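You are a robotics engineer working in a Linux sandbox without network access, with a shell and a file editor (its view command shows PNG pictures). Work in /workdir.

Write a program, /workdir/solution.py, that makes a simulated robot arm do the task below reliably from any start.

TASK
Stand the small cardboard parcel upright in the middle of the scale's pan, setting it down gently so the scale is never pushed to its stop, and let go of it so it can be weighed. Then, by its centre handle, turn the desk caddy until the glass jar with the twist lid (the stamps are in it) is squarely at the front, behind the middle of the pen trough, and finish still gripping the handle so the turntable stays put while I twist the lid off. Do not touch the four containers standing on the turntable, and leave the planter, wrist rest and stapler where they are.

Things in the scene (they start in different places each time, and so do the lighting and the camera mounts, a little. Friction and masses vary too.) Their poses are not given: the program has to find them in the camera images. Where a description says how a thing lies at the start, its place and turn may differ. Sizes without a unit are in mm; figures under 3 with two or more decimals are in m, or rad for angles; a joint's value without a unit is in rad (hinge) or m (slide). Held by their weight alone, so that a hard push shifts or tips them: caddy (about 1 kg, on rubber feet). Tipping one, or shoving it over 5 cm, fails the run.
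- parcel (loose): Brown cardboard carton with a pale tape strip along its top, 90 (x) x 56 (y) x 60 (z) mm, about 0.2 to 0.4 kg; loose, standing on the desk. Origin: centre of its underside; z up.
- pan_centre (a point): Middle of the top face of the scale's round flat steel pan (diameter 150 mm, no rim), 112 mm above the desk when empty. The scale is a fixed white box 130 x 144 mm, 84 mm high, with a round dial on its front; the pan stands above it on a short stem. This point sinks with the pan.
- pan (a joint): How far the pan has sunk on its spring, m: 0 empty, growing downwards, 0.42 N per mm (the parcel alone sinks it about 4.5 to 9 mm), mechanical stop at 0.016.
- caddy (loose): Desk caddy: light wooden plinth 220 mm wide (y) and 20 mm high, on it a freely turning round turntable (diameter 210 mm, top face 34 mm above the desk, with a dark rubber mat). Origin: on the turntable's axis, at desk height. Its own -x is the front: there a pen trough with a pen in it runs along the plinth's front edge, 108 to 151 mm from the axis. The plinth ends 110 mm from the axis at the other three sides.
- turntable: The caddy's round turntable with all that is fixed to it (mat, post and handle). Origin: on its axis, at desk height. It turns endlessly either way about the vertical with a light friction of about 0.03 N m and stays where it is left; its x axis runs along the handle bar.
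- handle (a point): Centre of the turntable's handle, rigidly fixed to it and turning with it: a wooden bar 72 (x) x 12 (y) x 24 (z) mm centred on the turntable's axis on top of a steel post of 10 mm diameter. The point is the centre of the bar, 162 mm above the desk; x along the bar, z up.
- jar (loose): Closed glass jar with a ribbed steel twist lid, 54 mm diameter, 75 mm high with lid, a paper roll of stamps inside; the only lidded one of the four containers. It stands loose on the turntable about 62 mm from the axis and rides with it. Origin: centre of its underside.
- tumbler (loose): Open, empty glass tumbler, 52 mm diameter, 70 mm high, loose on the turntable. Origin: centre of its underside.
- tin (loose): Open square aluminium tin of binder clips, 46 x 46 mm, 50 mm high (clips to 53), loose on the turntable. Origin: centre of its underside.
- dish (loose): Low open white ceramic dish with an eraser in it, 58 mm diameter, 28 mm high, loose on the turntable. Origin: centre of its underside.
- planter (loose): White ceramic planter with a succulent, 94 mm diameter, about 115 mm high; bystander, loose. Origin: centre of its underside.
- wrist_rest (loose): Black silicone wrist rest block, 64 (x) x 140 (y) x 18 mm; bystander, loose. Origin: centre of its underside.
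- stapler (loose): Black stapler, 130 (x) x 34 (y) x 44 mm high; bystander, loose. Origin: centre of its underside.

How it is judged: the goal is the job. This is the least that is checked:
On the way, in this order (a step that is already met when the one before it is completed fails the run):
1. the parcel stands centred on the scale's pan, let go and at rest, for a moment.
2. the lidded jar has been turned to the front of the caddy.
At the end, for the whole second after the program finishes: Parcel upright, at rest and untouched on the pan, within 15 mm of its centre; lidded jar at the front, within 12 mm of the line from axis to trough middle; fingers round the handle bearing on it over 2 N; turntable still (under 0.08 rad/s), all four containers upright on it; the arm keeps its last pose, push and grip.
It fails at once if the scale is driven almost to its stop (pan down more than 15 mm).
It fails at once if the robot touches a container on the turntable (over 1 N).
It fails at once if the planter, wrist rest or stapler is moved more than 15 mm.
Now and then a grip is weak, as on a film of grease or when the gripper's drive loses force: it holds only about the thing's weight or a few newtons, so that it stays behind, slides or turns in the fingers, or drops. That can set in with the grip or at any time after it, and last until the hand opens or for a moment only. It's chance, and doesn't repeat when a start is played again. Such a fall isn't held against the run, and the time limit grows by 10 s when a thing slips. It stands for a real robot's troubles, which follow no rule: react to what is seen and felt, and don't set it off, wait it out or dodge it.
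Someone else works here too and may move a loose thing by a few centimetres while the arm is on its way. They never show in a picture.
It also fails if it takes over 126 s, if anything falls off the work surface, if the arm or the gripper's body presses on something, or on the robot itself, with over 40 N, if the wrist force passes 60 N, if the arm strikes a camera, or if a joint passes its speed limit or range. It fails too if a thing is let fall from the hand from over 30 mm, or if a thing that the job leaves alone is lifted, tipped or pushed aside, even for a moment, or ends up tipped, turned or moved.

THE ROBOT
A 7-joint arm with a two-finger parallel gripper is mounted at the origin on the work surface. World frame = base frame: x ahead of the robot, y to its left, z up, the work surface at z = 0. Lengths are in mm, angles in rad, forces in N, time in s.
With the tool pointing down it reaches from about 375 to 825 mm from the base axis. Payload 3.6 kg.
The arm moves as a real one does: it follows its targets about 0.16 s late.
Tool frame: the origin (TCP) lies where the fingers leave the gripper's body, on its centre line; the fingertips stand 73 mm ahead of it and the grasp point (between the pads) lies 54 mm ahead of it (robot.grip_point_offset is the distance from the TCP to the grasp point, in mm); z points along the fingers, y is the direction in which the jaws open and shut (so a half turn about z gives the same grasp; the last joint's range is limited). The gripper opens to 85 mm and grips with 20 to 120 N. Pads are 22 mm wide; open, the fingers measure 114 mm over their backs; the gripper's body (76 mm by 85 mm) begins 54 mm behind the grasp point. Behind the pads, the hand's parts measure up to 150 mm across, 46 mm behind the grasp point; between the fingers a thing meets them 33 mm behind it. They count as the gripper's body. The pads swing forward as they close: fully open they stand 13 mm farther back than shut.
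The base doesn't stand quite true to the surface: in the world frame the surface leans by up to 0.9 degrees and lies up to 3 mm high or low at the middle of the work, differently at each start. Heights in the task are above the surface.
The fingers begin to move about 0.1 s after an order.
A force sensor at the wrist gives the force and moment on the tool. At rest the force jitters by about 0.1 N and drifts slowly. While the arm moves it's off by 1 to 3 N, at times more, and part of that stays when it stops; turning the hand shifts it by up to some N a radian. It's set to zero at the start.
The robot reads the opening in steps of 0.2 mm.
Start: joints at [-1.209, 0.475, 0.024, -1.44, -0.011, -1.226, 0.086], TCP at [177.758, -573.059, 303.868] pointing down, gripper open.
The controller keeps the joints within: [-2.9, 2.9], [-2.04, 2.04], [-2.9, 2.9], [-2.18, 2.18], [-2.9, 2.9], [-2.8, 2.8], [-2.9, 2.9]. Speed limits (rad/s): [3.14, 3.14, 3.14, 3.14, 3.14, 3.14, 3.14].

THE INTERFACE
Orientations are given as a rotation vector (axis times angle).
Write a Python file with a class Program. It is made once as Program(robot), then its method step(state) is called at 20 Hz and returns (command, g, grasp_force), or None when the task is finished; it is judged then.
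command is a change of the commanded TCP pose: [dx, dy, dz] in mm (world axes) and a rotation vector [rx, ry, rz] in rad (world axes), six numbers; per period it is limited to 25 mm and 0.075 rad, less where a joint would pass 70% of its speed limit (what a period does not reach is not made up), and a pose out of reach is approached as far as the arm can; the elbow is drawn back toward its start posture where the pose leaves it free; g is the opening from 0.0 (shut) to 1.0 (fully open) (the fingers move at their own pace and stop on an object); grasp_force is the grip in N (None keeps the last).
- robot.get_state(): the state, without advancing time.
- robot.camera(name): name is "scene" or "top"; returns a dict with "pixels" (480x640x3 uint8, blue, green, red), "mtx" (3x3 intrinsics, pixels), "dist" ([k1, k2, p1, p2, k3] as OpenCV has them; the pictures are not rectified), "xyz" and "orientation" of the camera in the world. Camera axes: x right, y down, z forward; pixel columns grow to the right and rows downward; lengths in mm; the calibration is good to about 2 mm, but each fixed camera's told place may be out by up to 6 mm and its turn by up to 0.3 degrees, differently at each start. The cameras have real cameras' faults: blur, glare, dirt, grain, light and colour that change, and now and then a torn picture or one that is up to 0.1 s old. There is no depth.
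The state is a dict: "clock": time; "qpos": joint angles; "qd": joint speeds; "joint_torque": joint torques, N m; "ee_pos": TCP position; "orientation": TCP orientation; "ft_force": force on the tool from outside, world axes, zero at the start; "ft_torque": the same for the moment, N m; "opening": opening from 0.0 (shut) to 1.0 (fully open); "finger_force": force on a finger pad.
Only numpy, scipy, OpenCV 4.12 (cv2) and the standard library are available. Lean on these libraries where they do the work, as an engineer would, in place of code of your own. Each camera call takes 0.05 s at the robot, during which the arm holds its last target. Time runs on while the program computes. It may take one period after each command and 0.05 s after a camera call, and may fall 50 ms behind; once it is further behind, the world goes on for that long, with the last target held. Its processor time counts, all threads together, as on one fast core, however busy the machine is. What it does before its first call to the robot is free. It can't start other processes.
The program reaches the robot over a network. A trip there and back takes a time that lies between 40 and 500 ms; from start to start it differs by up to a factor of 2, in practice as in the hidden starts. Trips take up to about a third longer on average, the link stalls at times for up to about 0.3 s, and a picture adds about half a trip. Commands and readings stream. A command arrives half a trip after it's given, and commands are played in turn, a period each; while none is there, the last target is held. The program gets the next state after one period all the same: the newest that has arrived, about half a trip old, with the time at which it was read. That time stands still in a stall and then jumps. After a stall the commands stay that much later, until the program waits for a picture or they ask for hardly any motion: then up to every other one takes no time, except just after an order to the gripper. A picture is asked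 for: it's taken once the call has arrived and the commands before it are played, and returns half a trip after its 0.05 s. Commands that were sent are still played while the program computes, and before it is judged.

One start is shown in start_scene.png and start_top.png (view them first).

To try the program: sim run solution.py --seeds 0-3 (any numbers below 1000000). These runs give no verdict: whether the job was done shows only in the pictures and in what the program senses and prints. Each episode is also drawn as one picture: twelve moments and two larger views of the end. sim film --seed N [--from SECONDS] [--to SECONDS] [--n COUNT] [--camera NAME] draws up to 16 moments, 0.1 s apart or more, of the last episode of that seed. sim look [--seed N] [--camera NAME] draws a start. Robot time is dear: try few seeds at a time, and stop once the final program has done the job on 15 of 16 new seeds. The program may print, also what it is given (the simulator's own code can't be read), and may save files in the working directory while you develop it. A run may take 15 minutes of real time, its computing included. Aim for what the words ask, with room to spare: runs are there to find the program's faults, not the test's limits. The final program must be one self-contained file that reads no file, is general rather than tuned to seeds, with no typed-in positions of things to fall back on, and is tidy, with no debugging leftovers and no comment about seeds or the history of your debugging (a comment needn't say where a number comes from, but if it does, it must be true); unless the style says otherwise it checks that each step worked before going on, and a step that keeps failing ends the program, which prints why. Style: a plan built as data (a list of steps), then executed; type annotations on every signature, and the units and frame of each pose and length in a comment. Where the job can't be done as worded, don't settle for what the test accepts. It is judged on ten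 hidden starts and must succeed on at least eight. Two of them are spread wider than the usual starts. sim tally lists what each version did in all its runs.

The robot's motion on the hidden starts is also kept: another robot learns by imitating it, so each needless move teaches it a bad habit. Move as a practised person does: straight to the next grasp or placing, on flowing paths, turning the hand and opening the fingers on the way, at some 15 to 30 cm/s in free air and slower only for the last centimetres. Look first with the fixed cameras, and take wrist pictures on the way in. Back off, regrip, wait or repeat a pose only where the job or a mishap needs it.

View /workdir/start_scene.png

View /workdir/start_top.png

```bash
cd /workdir; ls -la; sim --help; sim run --help; sim look --help; sim film --help; nproc; python3 -c "import cv2,scipy,numpy,sys;print(cv2.__version__,scipy.__version__,numpy.__version__,sys.version)"; pip list 2>/dev/null
```

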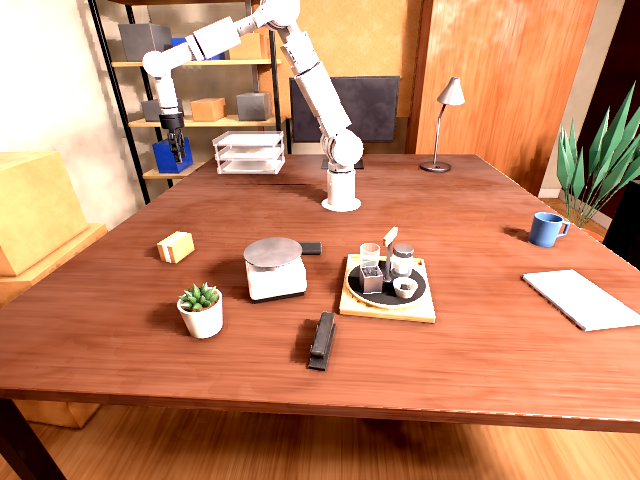

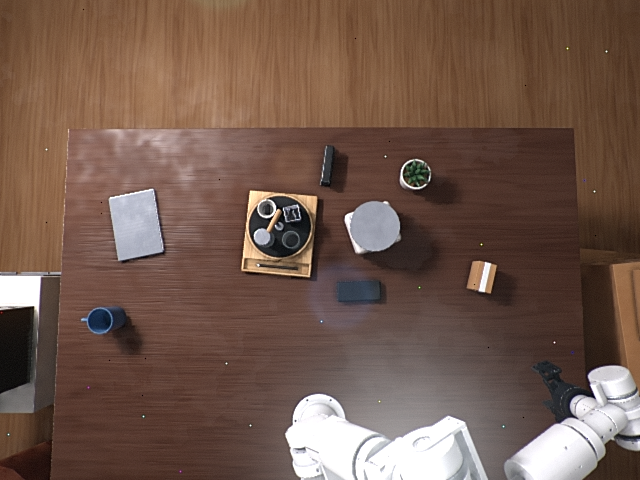

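```text
total 772
drwxr-xr-x  3 agent agent   4096 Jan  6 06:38 .
drwxr-xr-x 23 root  root    4096 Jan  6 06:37 ..
drwxr-xr-x  2 agent agent   4096 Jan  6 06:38 pics
-rw-r--r--  1 agent agent 346957 Jan  1  1970 start_scene.png
-rw-r--r--  1 agent agent 426765 Jan  1  1970 start_top.png
usage: sim [-h] {run,look,film,tally} ...

positional arguments:
  {run,look,film,tally}

options:
  -h, --help            show this help message and exit
usage: sim run [-h] [--seeds SEEDS] [--film] program

positional arguments:
  program

options:
  -h, --help     show this help message and exit
  --seeds SEEDS
  --film
usage: sim look [-h] [--seed SEED] [--camera CAMERA]

options:
  -h, --help       show this help message and exit
  --seed SEED
  --camera CAMERA
usage: sim film [-h] [--seed SEED] [--from START] [--to STOP] [--n N]
                [--camera CAMERA]

options:
  -h, --help       show this help message and exit
  --seed SEED
  --from START
  --to STOP
  --n N
  --camera CAMERA
4
4.12.0 1.16.1 2.3.5 3.13.15 (main, Aug  5 2026, 12:25:43) [GCC 15.3.0]
```

```bash
cd /workdir; mkdir -p data; cat > cap.py <<'E'
import numpy as np, pickle, os, time
class Program:
    def __init__(s, robot):
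        s.r=robot
        print([a for a in dir(robot) if not a.startswith('_')], robot.grip_point_offset)
    def step(s, st):
        d={'st':st,'top':[],'scene':[]}
        t=[st['clock']]
        for i in range(3):
            for n in ('top','scene'):
                d[n].append(s.r.camera(n)); t.append(s.r.get_state()['clock'])
        n=len(os.listdir('data'))
        pickle.dump(d,open(f'data/c{n:02d}.pkl','wb'))
        print(n,np.round(t,2))
        if n<2:
            print(st)
            for k in ('top','scene'): print({a:b for a,b in d[k][0].items() if a!='pixels'})
        return None
E
time sim run cap.py --seeds 0-3; ls pics data; sim look --seed 5; sim tally
```

```text
seed 0: ran (4.0 s)
  peaks (forces smoothed over 0.04 s; joint_speed as a share of its limit): {'wrist_N': 0.18, 'joint_speed': 0.0}
  printed:
    ['IKError', 'camera', 'get_state', 'grip_point_offset'] 53.900000000000006
    0 [0.   0.32 0.77 1.21 1.68 2.12 2.58]
    {'clock': 0.0, 'qpos': array([-1.20555948,  0.47918646,  0.02656182, -1.44377542, -0.01129219,
           -1.22586943,  0.08565137]), 'qd': array([-1.74420970e-03, -1.29255313e-03, -1.54375422e-03,  5.34250386e-04,
            7.26623501e-05,  1.17837937e-03,  1.24527718e-04]), 'joint_torque': array([-3.67083231e-01, -3.65805591e+01, -2.28908538e+00,  1.37076866e+01,
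           -1.80979379e+00,  9.41327968e-02,  3.15129109e-02]), 'ee_pos': array([ 181.04499571, -571.08655118,  300.21477761]), 'orientation': array([-2.53129956,  1.85207403,  0.00812843]), 'ft_force': array([0., 0., 0.]), 'ft_torque': array([-0.00151436, -0.00097954, -0.00227784]), 'finger_force': 0.0, 'opening': 1.0000936768149882}
    {'mtx': array([[390.7 ,   0.  , 324.14],
           [  0.  , 390.15, 242.49],
           [  0.  ,   0.  ,   1.  ]]), 'dist': array([-0.05513,  0.06234, -0.00062,  0.00087, -0.02063]), 'xyz': array([ 472.17577833,  -54.5917606 , 1256.49581706]), 'orientation': array([-2.16901403,  2.18556837, -0.08160882])}
    {'mtx': array([[332.13333333,   0.        , 319.5       ],
           [  0.        , 332.13333333, 239.5       ],
           [  0.        ,   0.        ,   1.        ]]), 'dist': array([0.0016, 0.    , 0.    , 0.    , 0.    ]), 'xyz': array([1335.85158693,   18.1271093 ,  566.12643084]), 'orientation': array([-1.52172071, -1.6543045 ,  0.94054522])}
seed 1: ran (4.21 s)
  peaks (forces smoothed over 0.04 s; joint_speed as a share of its limit): {'wrist_N': 0.09, 'joint_speed': 0.0}
  printed:
    ['IKError', 'camera', 'get_state', 'grip_point_offset'] 53.900000000000006
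    3 [0.   0.33 0.82 1.32 1.79 2.3  2.77]
seed 2: ran (4.41 s)
  peaks (forces smoothed over 0.04 s; joint_speed as a share of its limit): {'wrist_N': 0.29, 'joint_speed': 0.0}
  printed:
    ['IKError', 'camera', 'get_state', 'grip_point_offset'] 53.900000000000006
    1 [0.   0.35 0.9  1.42 1.92 2.43 2.93]
    {'clock': 0.0, 'qpos': array([-1.20570812,  0.47556206,  0.02649706, -1.44040446, -0.00825109,
           -1.22588095,  0.08613092]), 'qd': array([-5.82449820e-04,  2.11827462e-04,  9.69309787e-04, -4.07756545e-04,
            9.98308990e-04,  3.78378757e-04, -2.09506698e-05]), 'joint_torque': array([-3.01805437e-01, -4.80828400e+01, -2.33600516e+00,  1.90323993e+01,
           -1.19318116e+00,  1.23133178e-01, -5.47751914e-03]), 'ee_pos': array([ 181.94900536, -571.80020934,  303.48200811]), 'orientation': array([-2.53073624,  1.85506374, -0.0034421 ]), 'ft_force': array([0., 0., 0.]), 'ft_torque': array([ 0.0005661 ,  0.00295337, -0.00160852]), 'finger_force': 0.0, 'opening': 1.0000936768149882}
    {'mtx': array([[390.7 ,   0.  , 324.14],
           [  0.  , 390.15, 242.49],
           [  0.  ,   0.  ,   1.  ]]), 'dist': array([-0.05513,  0.06234, -0.00062,  0.00087, -0.02063]), 'xyz': array([ 462.39603572,  -29.89328363, 1279.57017289]), 'orientation': array([-2.19956575,  2.16632557, -0.11343403])}
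    {'mtx': array([[332.13333333,   0.        , 319.5       ],
           [  0.        , 332.13333333, 239.5       ],
           [  0.        ,   0.        ,   1.        ]]), 'dist': array([0.0016, 0.    , 0.    , 0.    , 0.    ]), 'xyz': array([1353.5537642 ,   23.28563977,  551.1038117 ]), 'orientation': array([-1.5278896 , -1.65330963,  0.97450249])}
seed 3: ran (4.46 s)
  peaks (forces smoothed over 0.04 s; joint_speed as a share of its limit): {'wrist_N': 0.55, 'joint_speed': 0.0}
  printed:
    ['IKError', 'camera', 'get_state', 'grip_point_offset'] 53.900000000000006
    2 [0.   0.36 0.89 1.41 1.92 2.47 2.99]
4 run
data:
c00.pkl
c01.pkl
c02.pkl
c03.pkl

pics:
picture: /workdir/pics/look_1.png
version 1, cap.py: 4 runs, on seeds 0-3; peak wrist force 1 N, highest fall 0 mm, largest shift of a thing to be left alone 0 mm
The program as it stands hasn't run.

real	0m8.709s
user	0m0.020s
sys	0m0.008s
```

```bash
cd /workdir; mv data/c00.pkl data/s0.pkl; mv data/c03.pkl data/s1.pkl; mv data/c01.pkl data/s2.pkl; mv data/c02.pkl data/s3.pkl
cat > cap.py <<'E'
import numpy as np, pickle
class Program:
    def __init__(s, robot):
        s.r=robot
    def step(s, st):
        d={'st':st,'top':[],'scene':[]}
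        for i in range(2):
            for n in ('top','scene'):
                d[n].append(s.r.camera(n))
        h='h%d'%int(abs(d['top'][0]['xyz'][0])*1e4)
        pickle.dump(d,open(f'data/{h}.pkl','wb'))
        print('FILE',h)
        return None
E
cat > ren.py <<'E'
import sys,re,os
s=None
for l in sys.stdin:
    m=re.match(r'seed (\d+)',l)
    if m: s=m.group(1)
    m=re.search(r'FILE (h\d+)',l)
    if m: os.rename(f'data/{m.group(1)}.pkl',f'data/s{s}.pkl')
E
sim run cap.py --seeds 4-23 | python3 ren.py; ls data
cat > mont.py <<'E'
import pickle,cv2,numpy as np
for k in range(2):
  for n in ('top','scene'):
    ims=[]
    for s in range(12*k,12*k+12):
        d=pickle.load(open(f'data/s{s}.pkl','rb'))
        im=d[n][0]['pixels'][(80 if n=='top' else 120):(400 if n=='top' else 440)].copy(); cv2.putText(im,str(s),(5,25),0,1,(0,255,0),2); ims.append(im)
    cv2.imwrite(f'pics/m_{n}{k}.png',np.vstack([np.hstack(ims[i:i+3]) for i in range(0,12,3)]))
E
python3 mont.py
```

View /workdir/pics/m_top0.png

View /workdir/pics/m_scene0.png

View /workdir/pics/m_top1.png

View /workdir/pics/m_scene1.png

```text
s0.pkl
s1.pkl
s10.pkl
s11.pkl
s12.pkl
s13.pkl
s14.pkl
s15.pkl
s16.pkl
s17.pkl
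s18.pkl
s19.pkl
s2.pkl
s20.pkl
s21.pkl
s22.pkl
s23.pkl
s3.pkl
s4.pkl
s5.pkl
s6.pkl
s7.pkl
s8.pkl
s9.pkl
```

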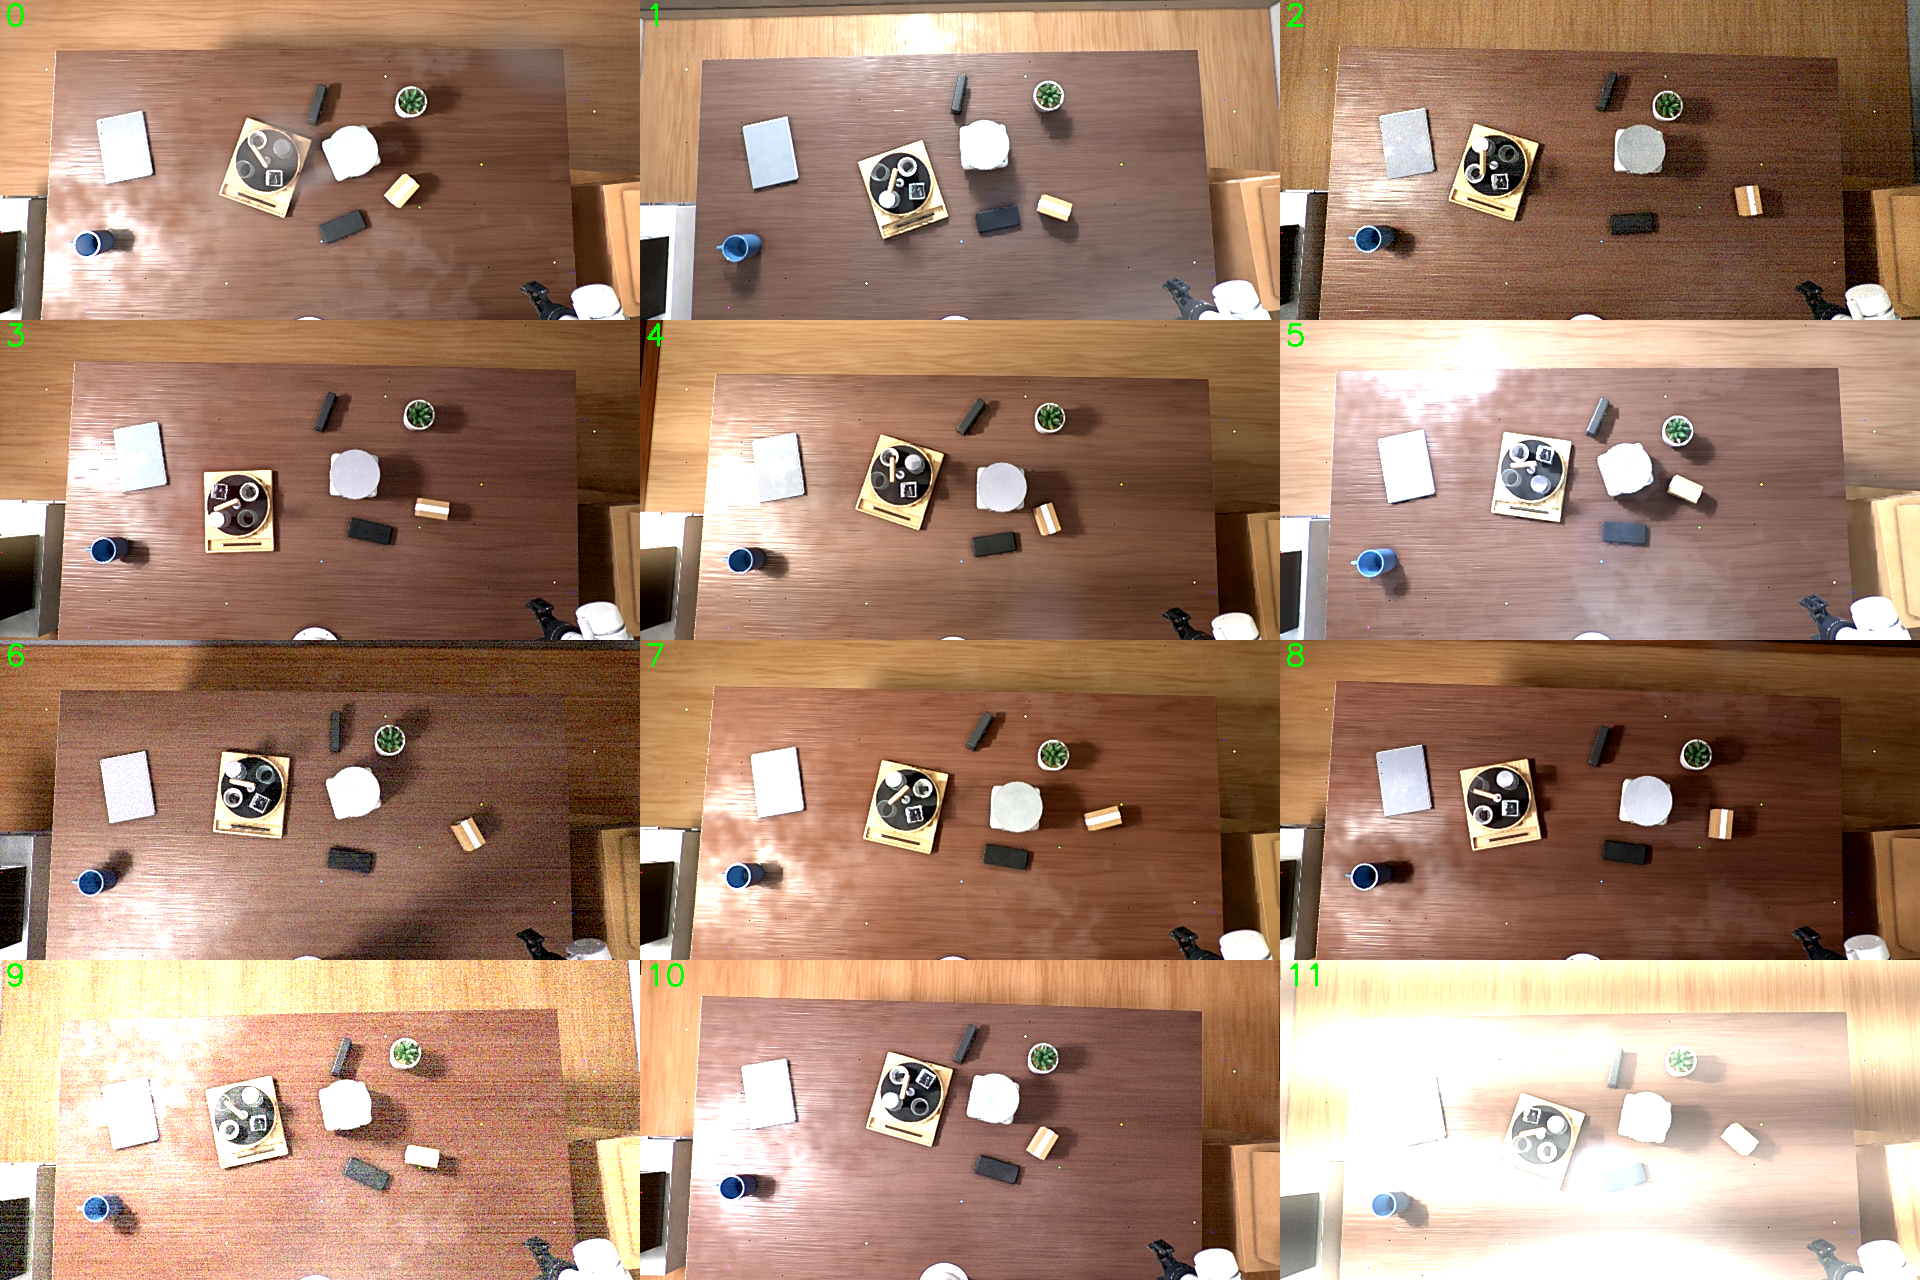

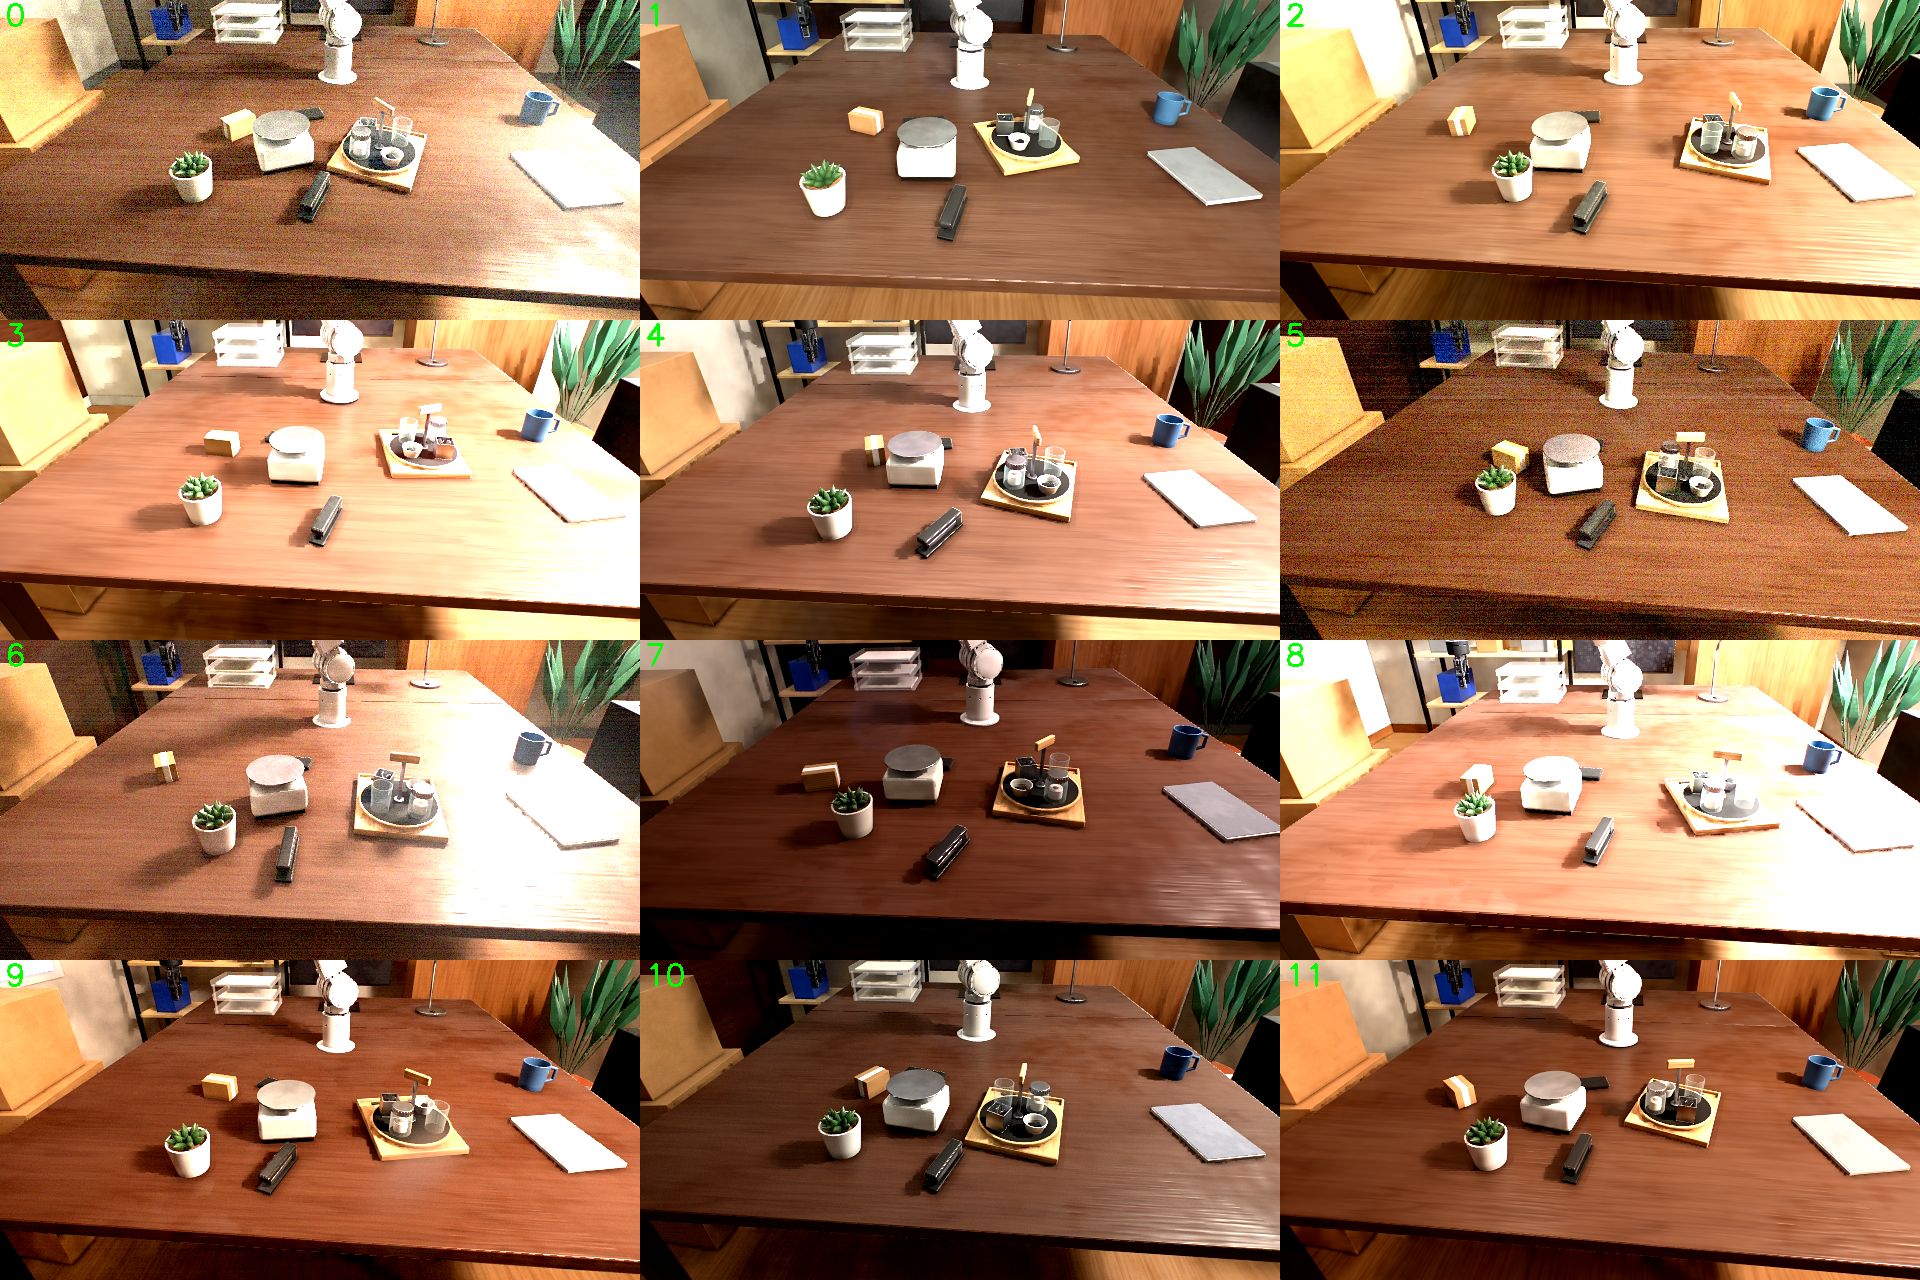

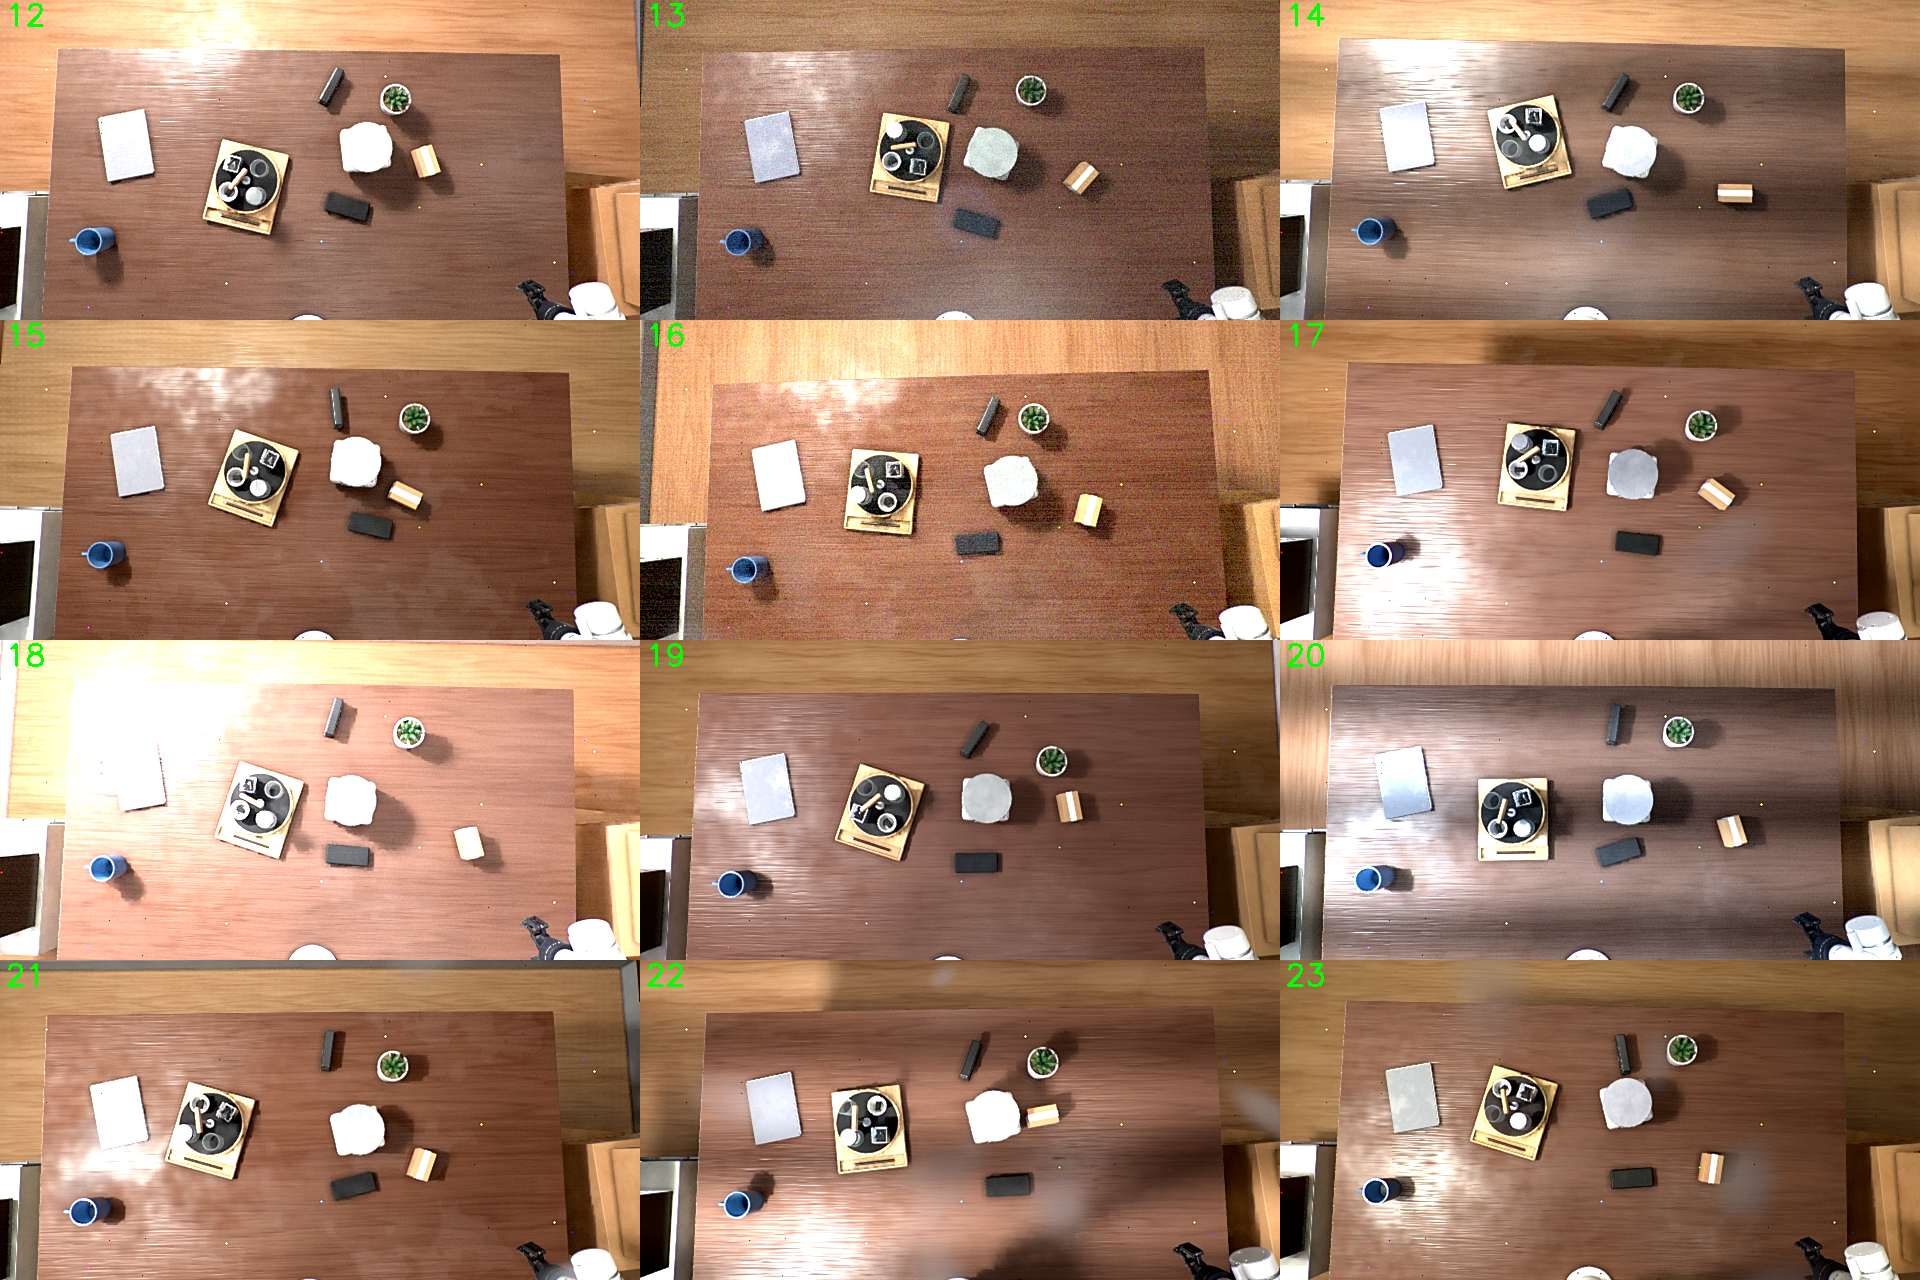

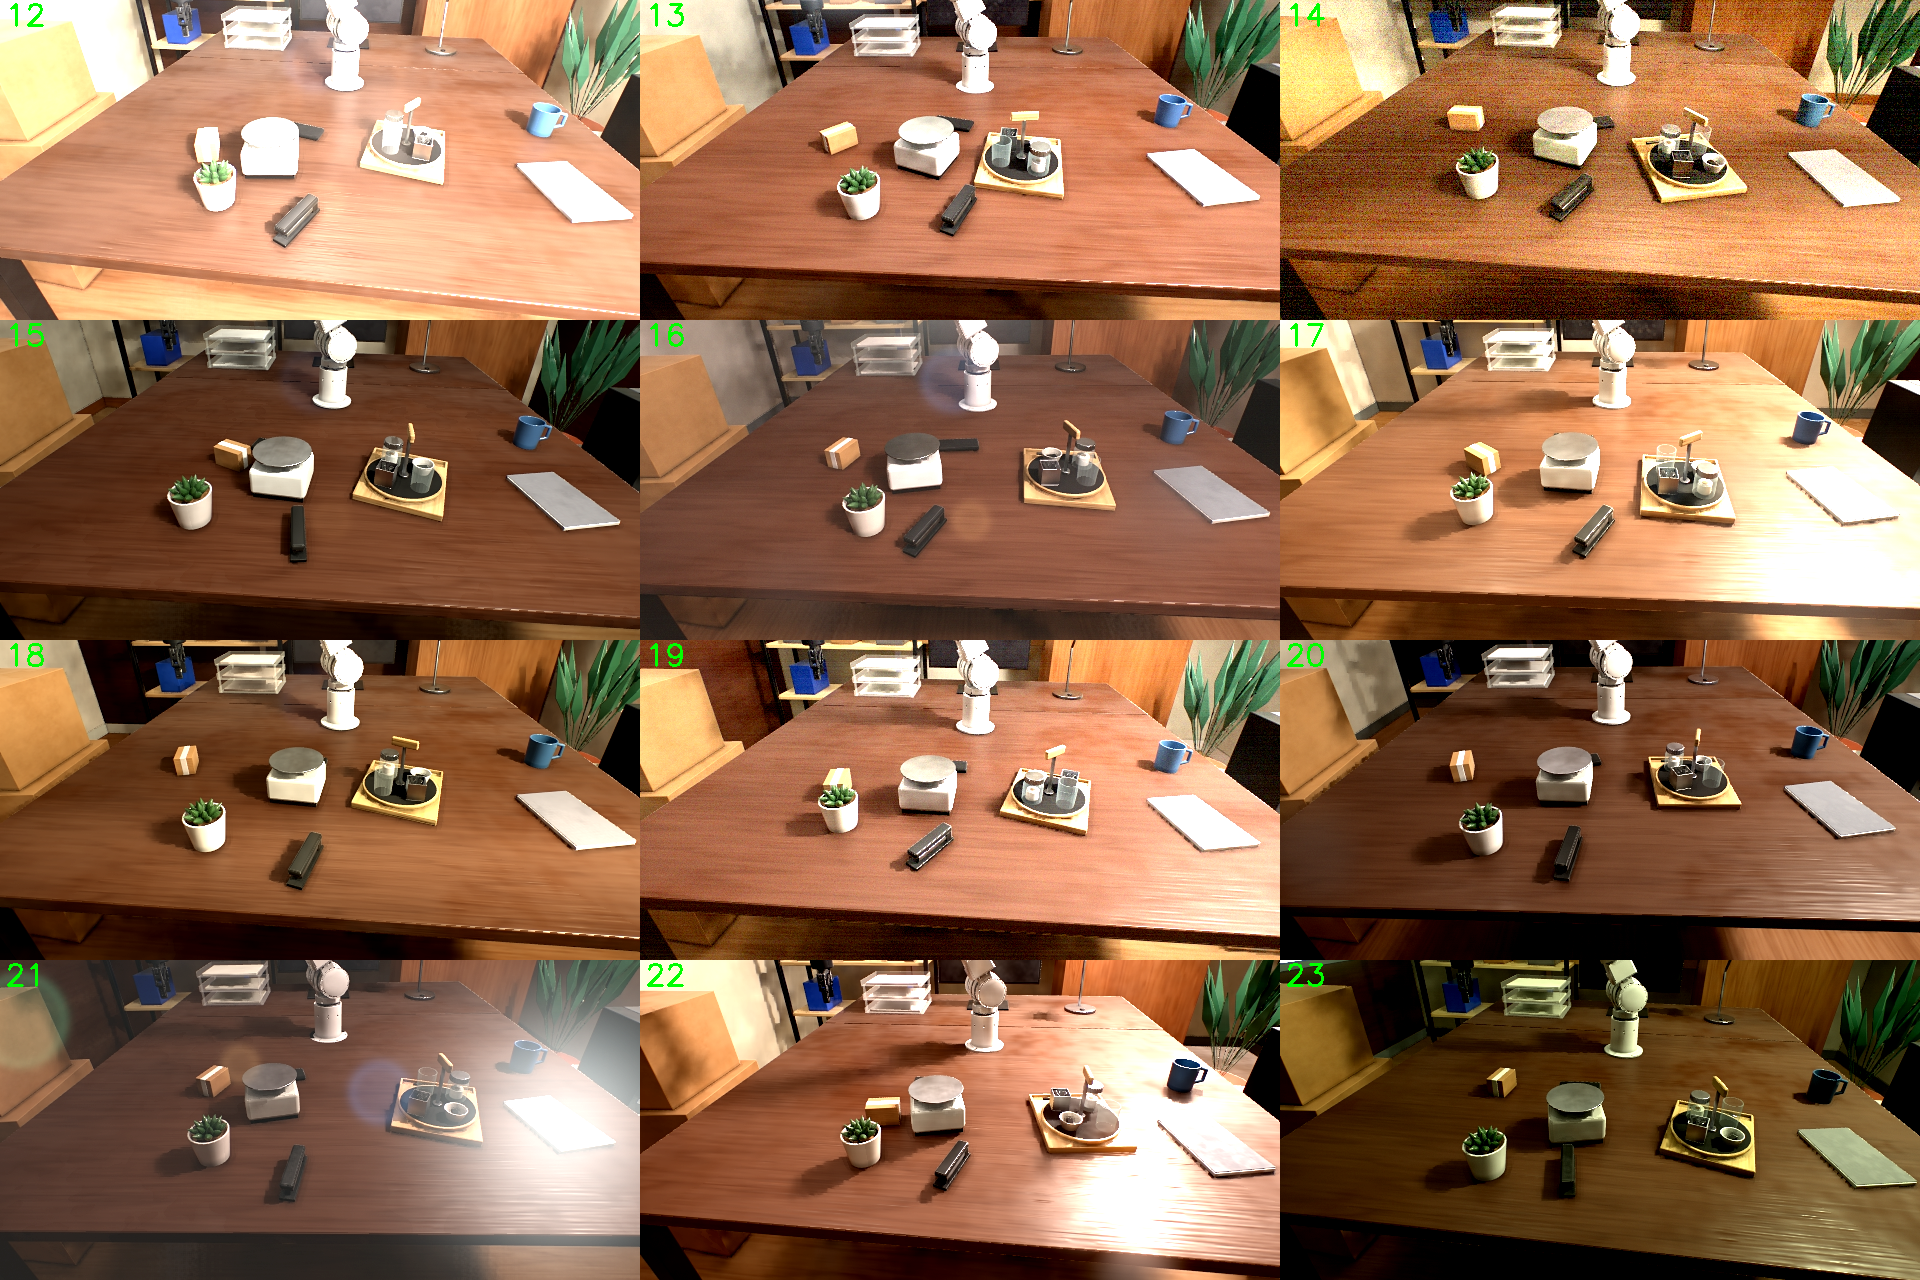

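```bash
cd /workdir; cat > zoom.py <<'E'
import pickle,cv2,numpy as np
C={0:((265,165),(380,150)),1:((262,187),(385,140)),2:((215,170),(445,140)),3:((240,190),(425,130)),5:((255,155),(405,150)),9:((247,160),(410,150)),11:((265,180),(395,145)),22:((230,165),(440,150))}
rows=[];r=[]
for s,(a,b) in C.items():
    d=pickle.load(open(f'data/s{s}.pkl','rb'))
    for n,(x,y),o in (('top',a,80),('scene',b,120)):
        y+=o
        r.append(cv2.resize(d[n][0]['pixels'][y-60:y+60,x-60:x+60],None,fx=4,fy=4,interpolation=cv2.INTER_CUBIC))
    if len(r)==4: rows.append(np.hstack(r)); r=[]
cv2.imwrite('pics/z.png',np.vstack(rows))
for s in range(24):
    d=pickle.load(open(f'data/s{s}.pkl','rb'))
    print(s,[ (np.round(d[n][0]['pixels'].mean()),np.round(d[n][1]['pixels'].mean()), np.round(np.std(d[n][0]['pixels'].astype(float)-d[n][1]['pixels']),1)) for n in ('top','scene')], np.round(d['st']['clock'],2))
E
python3 zoom.py | sed 's/np.float64//g'
```

View /workdir/pics/z.png

```text
0 [((140.0), (142.0), (2.6)), ((135.0), (142.0), (30.7))] 0.0
1 [((137.0), (137.0), (2.6)), ((113.0), (109.0), (3.4))] 0.0
2 [((108.0), (111.0), (14.6)), ((149.0), (126.0), (13.9))] 0.0
3 [((123.0), (142.0), (8.8)), ((171.0), (138.0), (20.3))] 0.0
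4 [((127.0), (118.0), (7.9)), ((136.0), (94.0), (23.4))] 0.0
5 [((173.0), (178.0), (3.1)), ((106.0), (106.0), (26.2))] 0.0
6 [((132.0), (133.0), (16.4)), ((129.0), (153.0), (19.7))] 0.0
7 [((125.0), (123.0), (2.8)), ((59.0), (38.0), (14.0))] 0.0
8 [((81.0), (81.0), (11.5)), ((179.0), (158.0), (16.3))] 0.0
9 [((192.0), (194.0), (24.2)), ((104.0), (86.0), (11.3))] 0.0
10 [((149.0), (149.0), (4.7)), ((72.0), (110.0), (18.8))] 0.0
11 [((222.0), (207.0), (34.6)), ((95.0), (97.0), (1.9))] 0.0
12 [((146.0), (144.0), (4.9)), ((192.0), (154.0), (19.6))] 0.0
13 [((112.0), (110.0), (13.2)), ((129.0), (105.0), (12.7))] 0.0
14 [((138.0), (138.0), (4.8)), ((126.0), (99.0), (45.3))] 0.0
15 [((123.0), (109.0), (7.2)), ((76.0), (68.0), (3.7))] 0.0
16 [((149.0), (142.0), (14.8)), ((105.0), (127.0), (7.2))] 0.0
17 [((129.0), (136.0), (6.2)), ((144.0), (129.0), (8.6))] 0.0
18 [((204.0), (197.0), (6.3)), ((88.0), (81.0), (17.7))] 0.0
19 [((112.0), (111.0), (2.8)), ((130.0), (130.0), (7.2))] 0.0
20 [((139.0), (138.0), (16.2)), ((74.0), (72.0), (2.6))] 0.0
21 [((138.0), (137.0), (3.5)), ((97.0), (58.0), (11.2))] 0.0
22 [((123.0), (115.0), (32.1)), ((123.0), (123.0), (0.9))] 0.0
23 [((114.0), (119.0), (3.1)), ((54.0), (80.0), (16.7))] 0.0
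```

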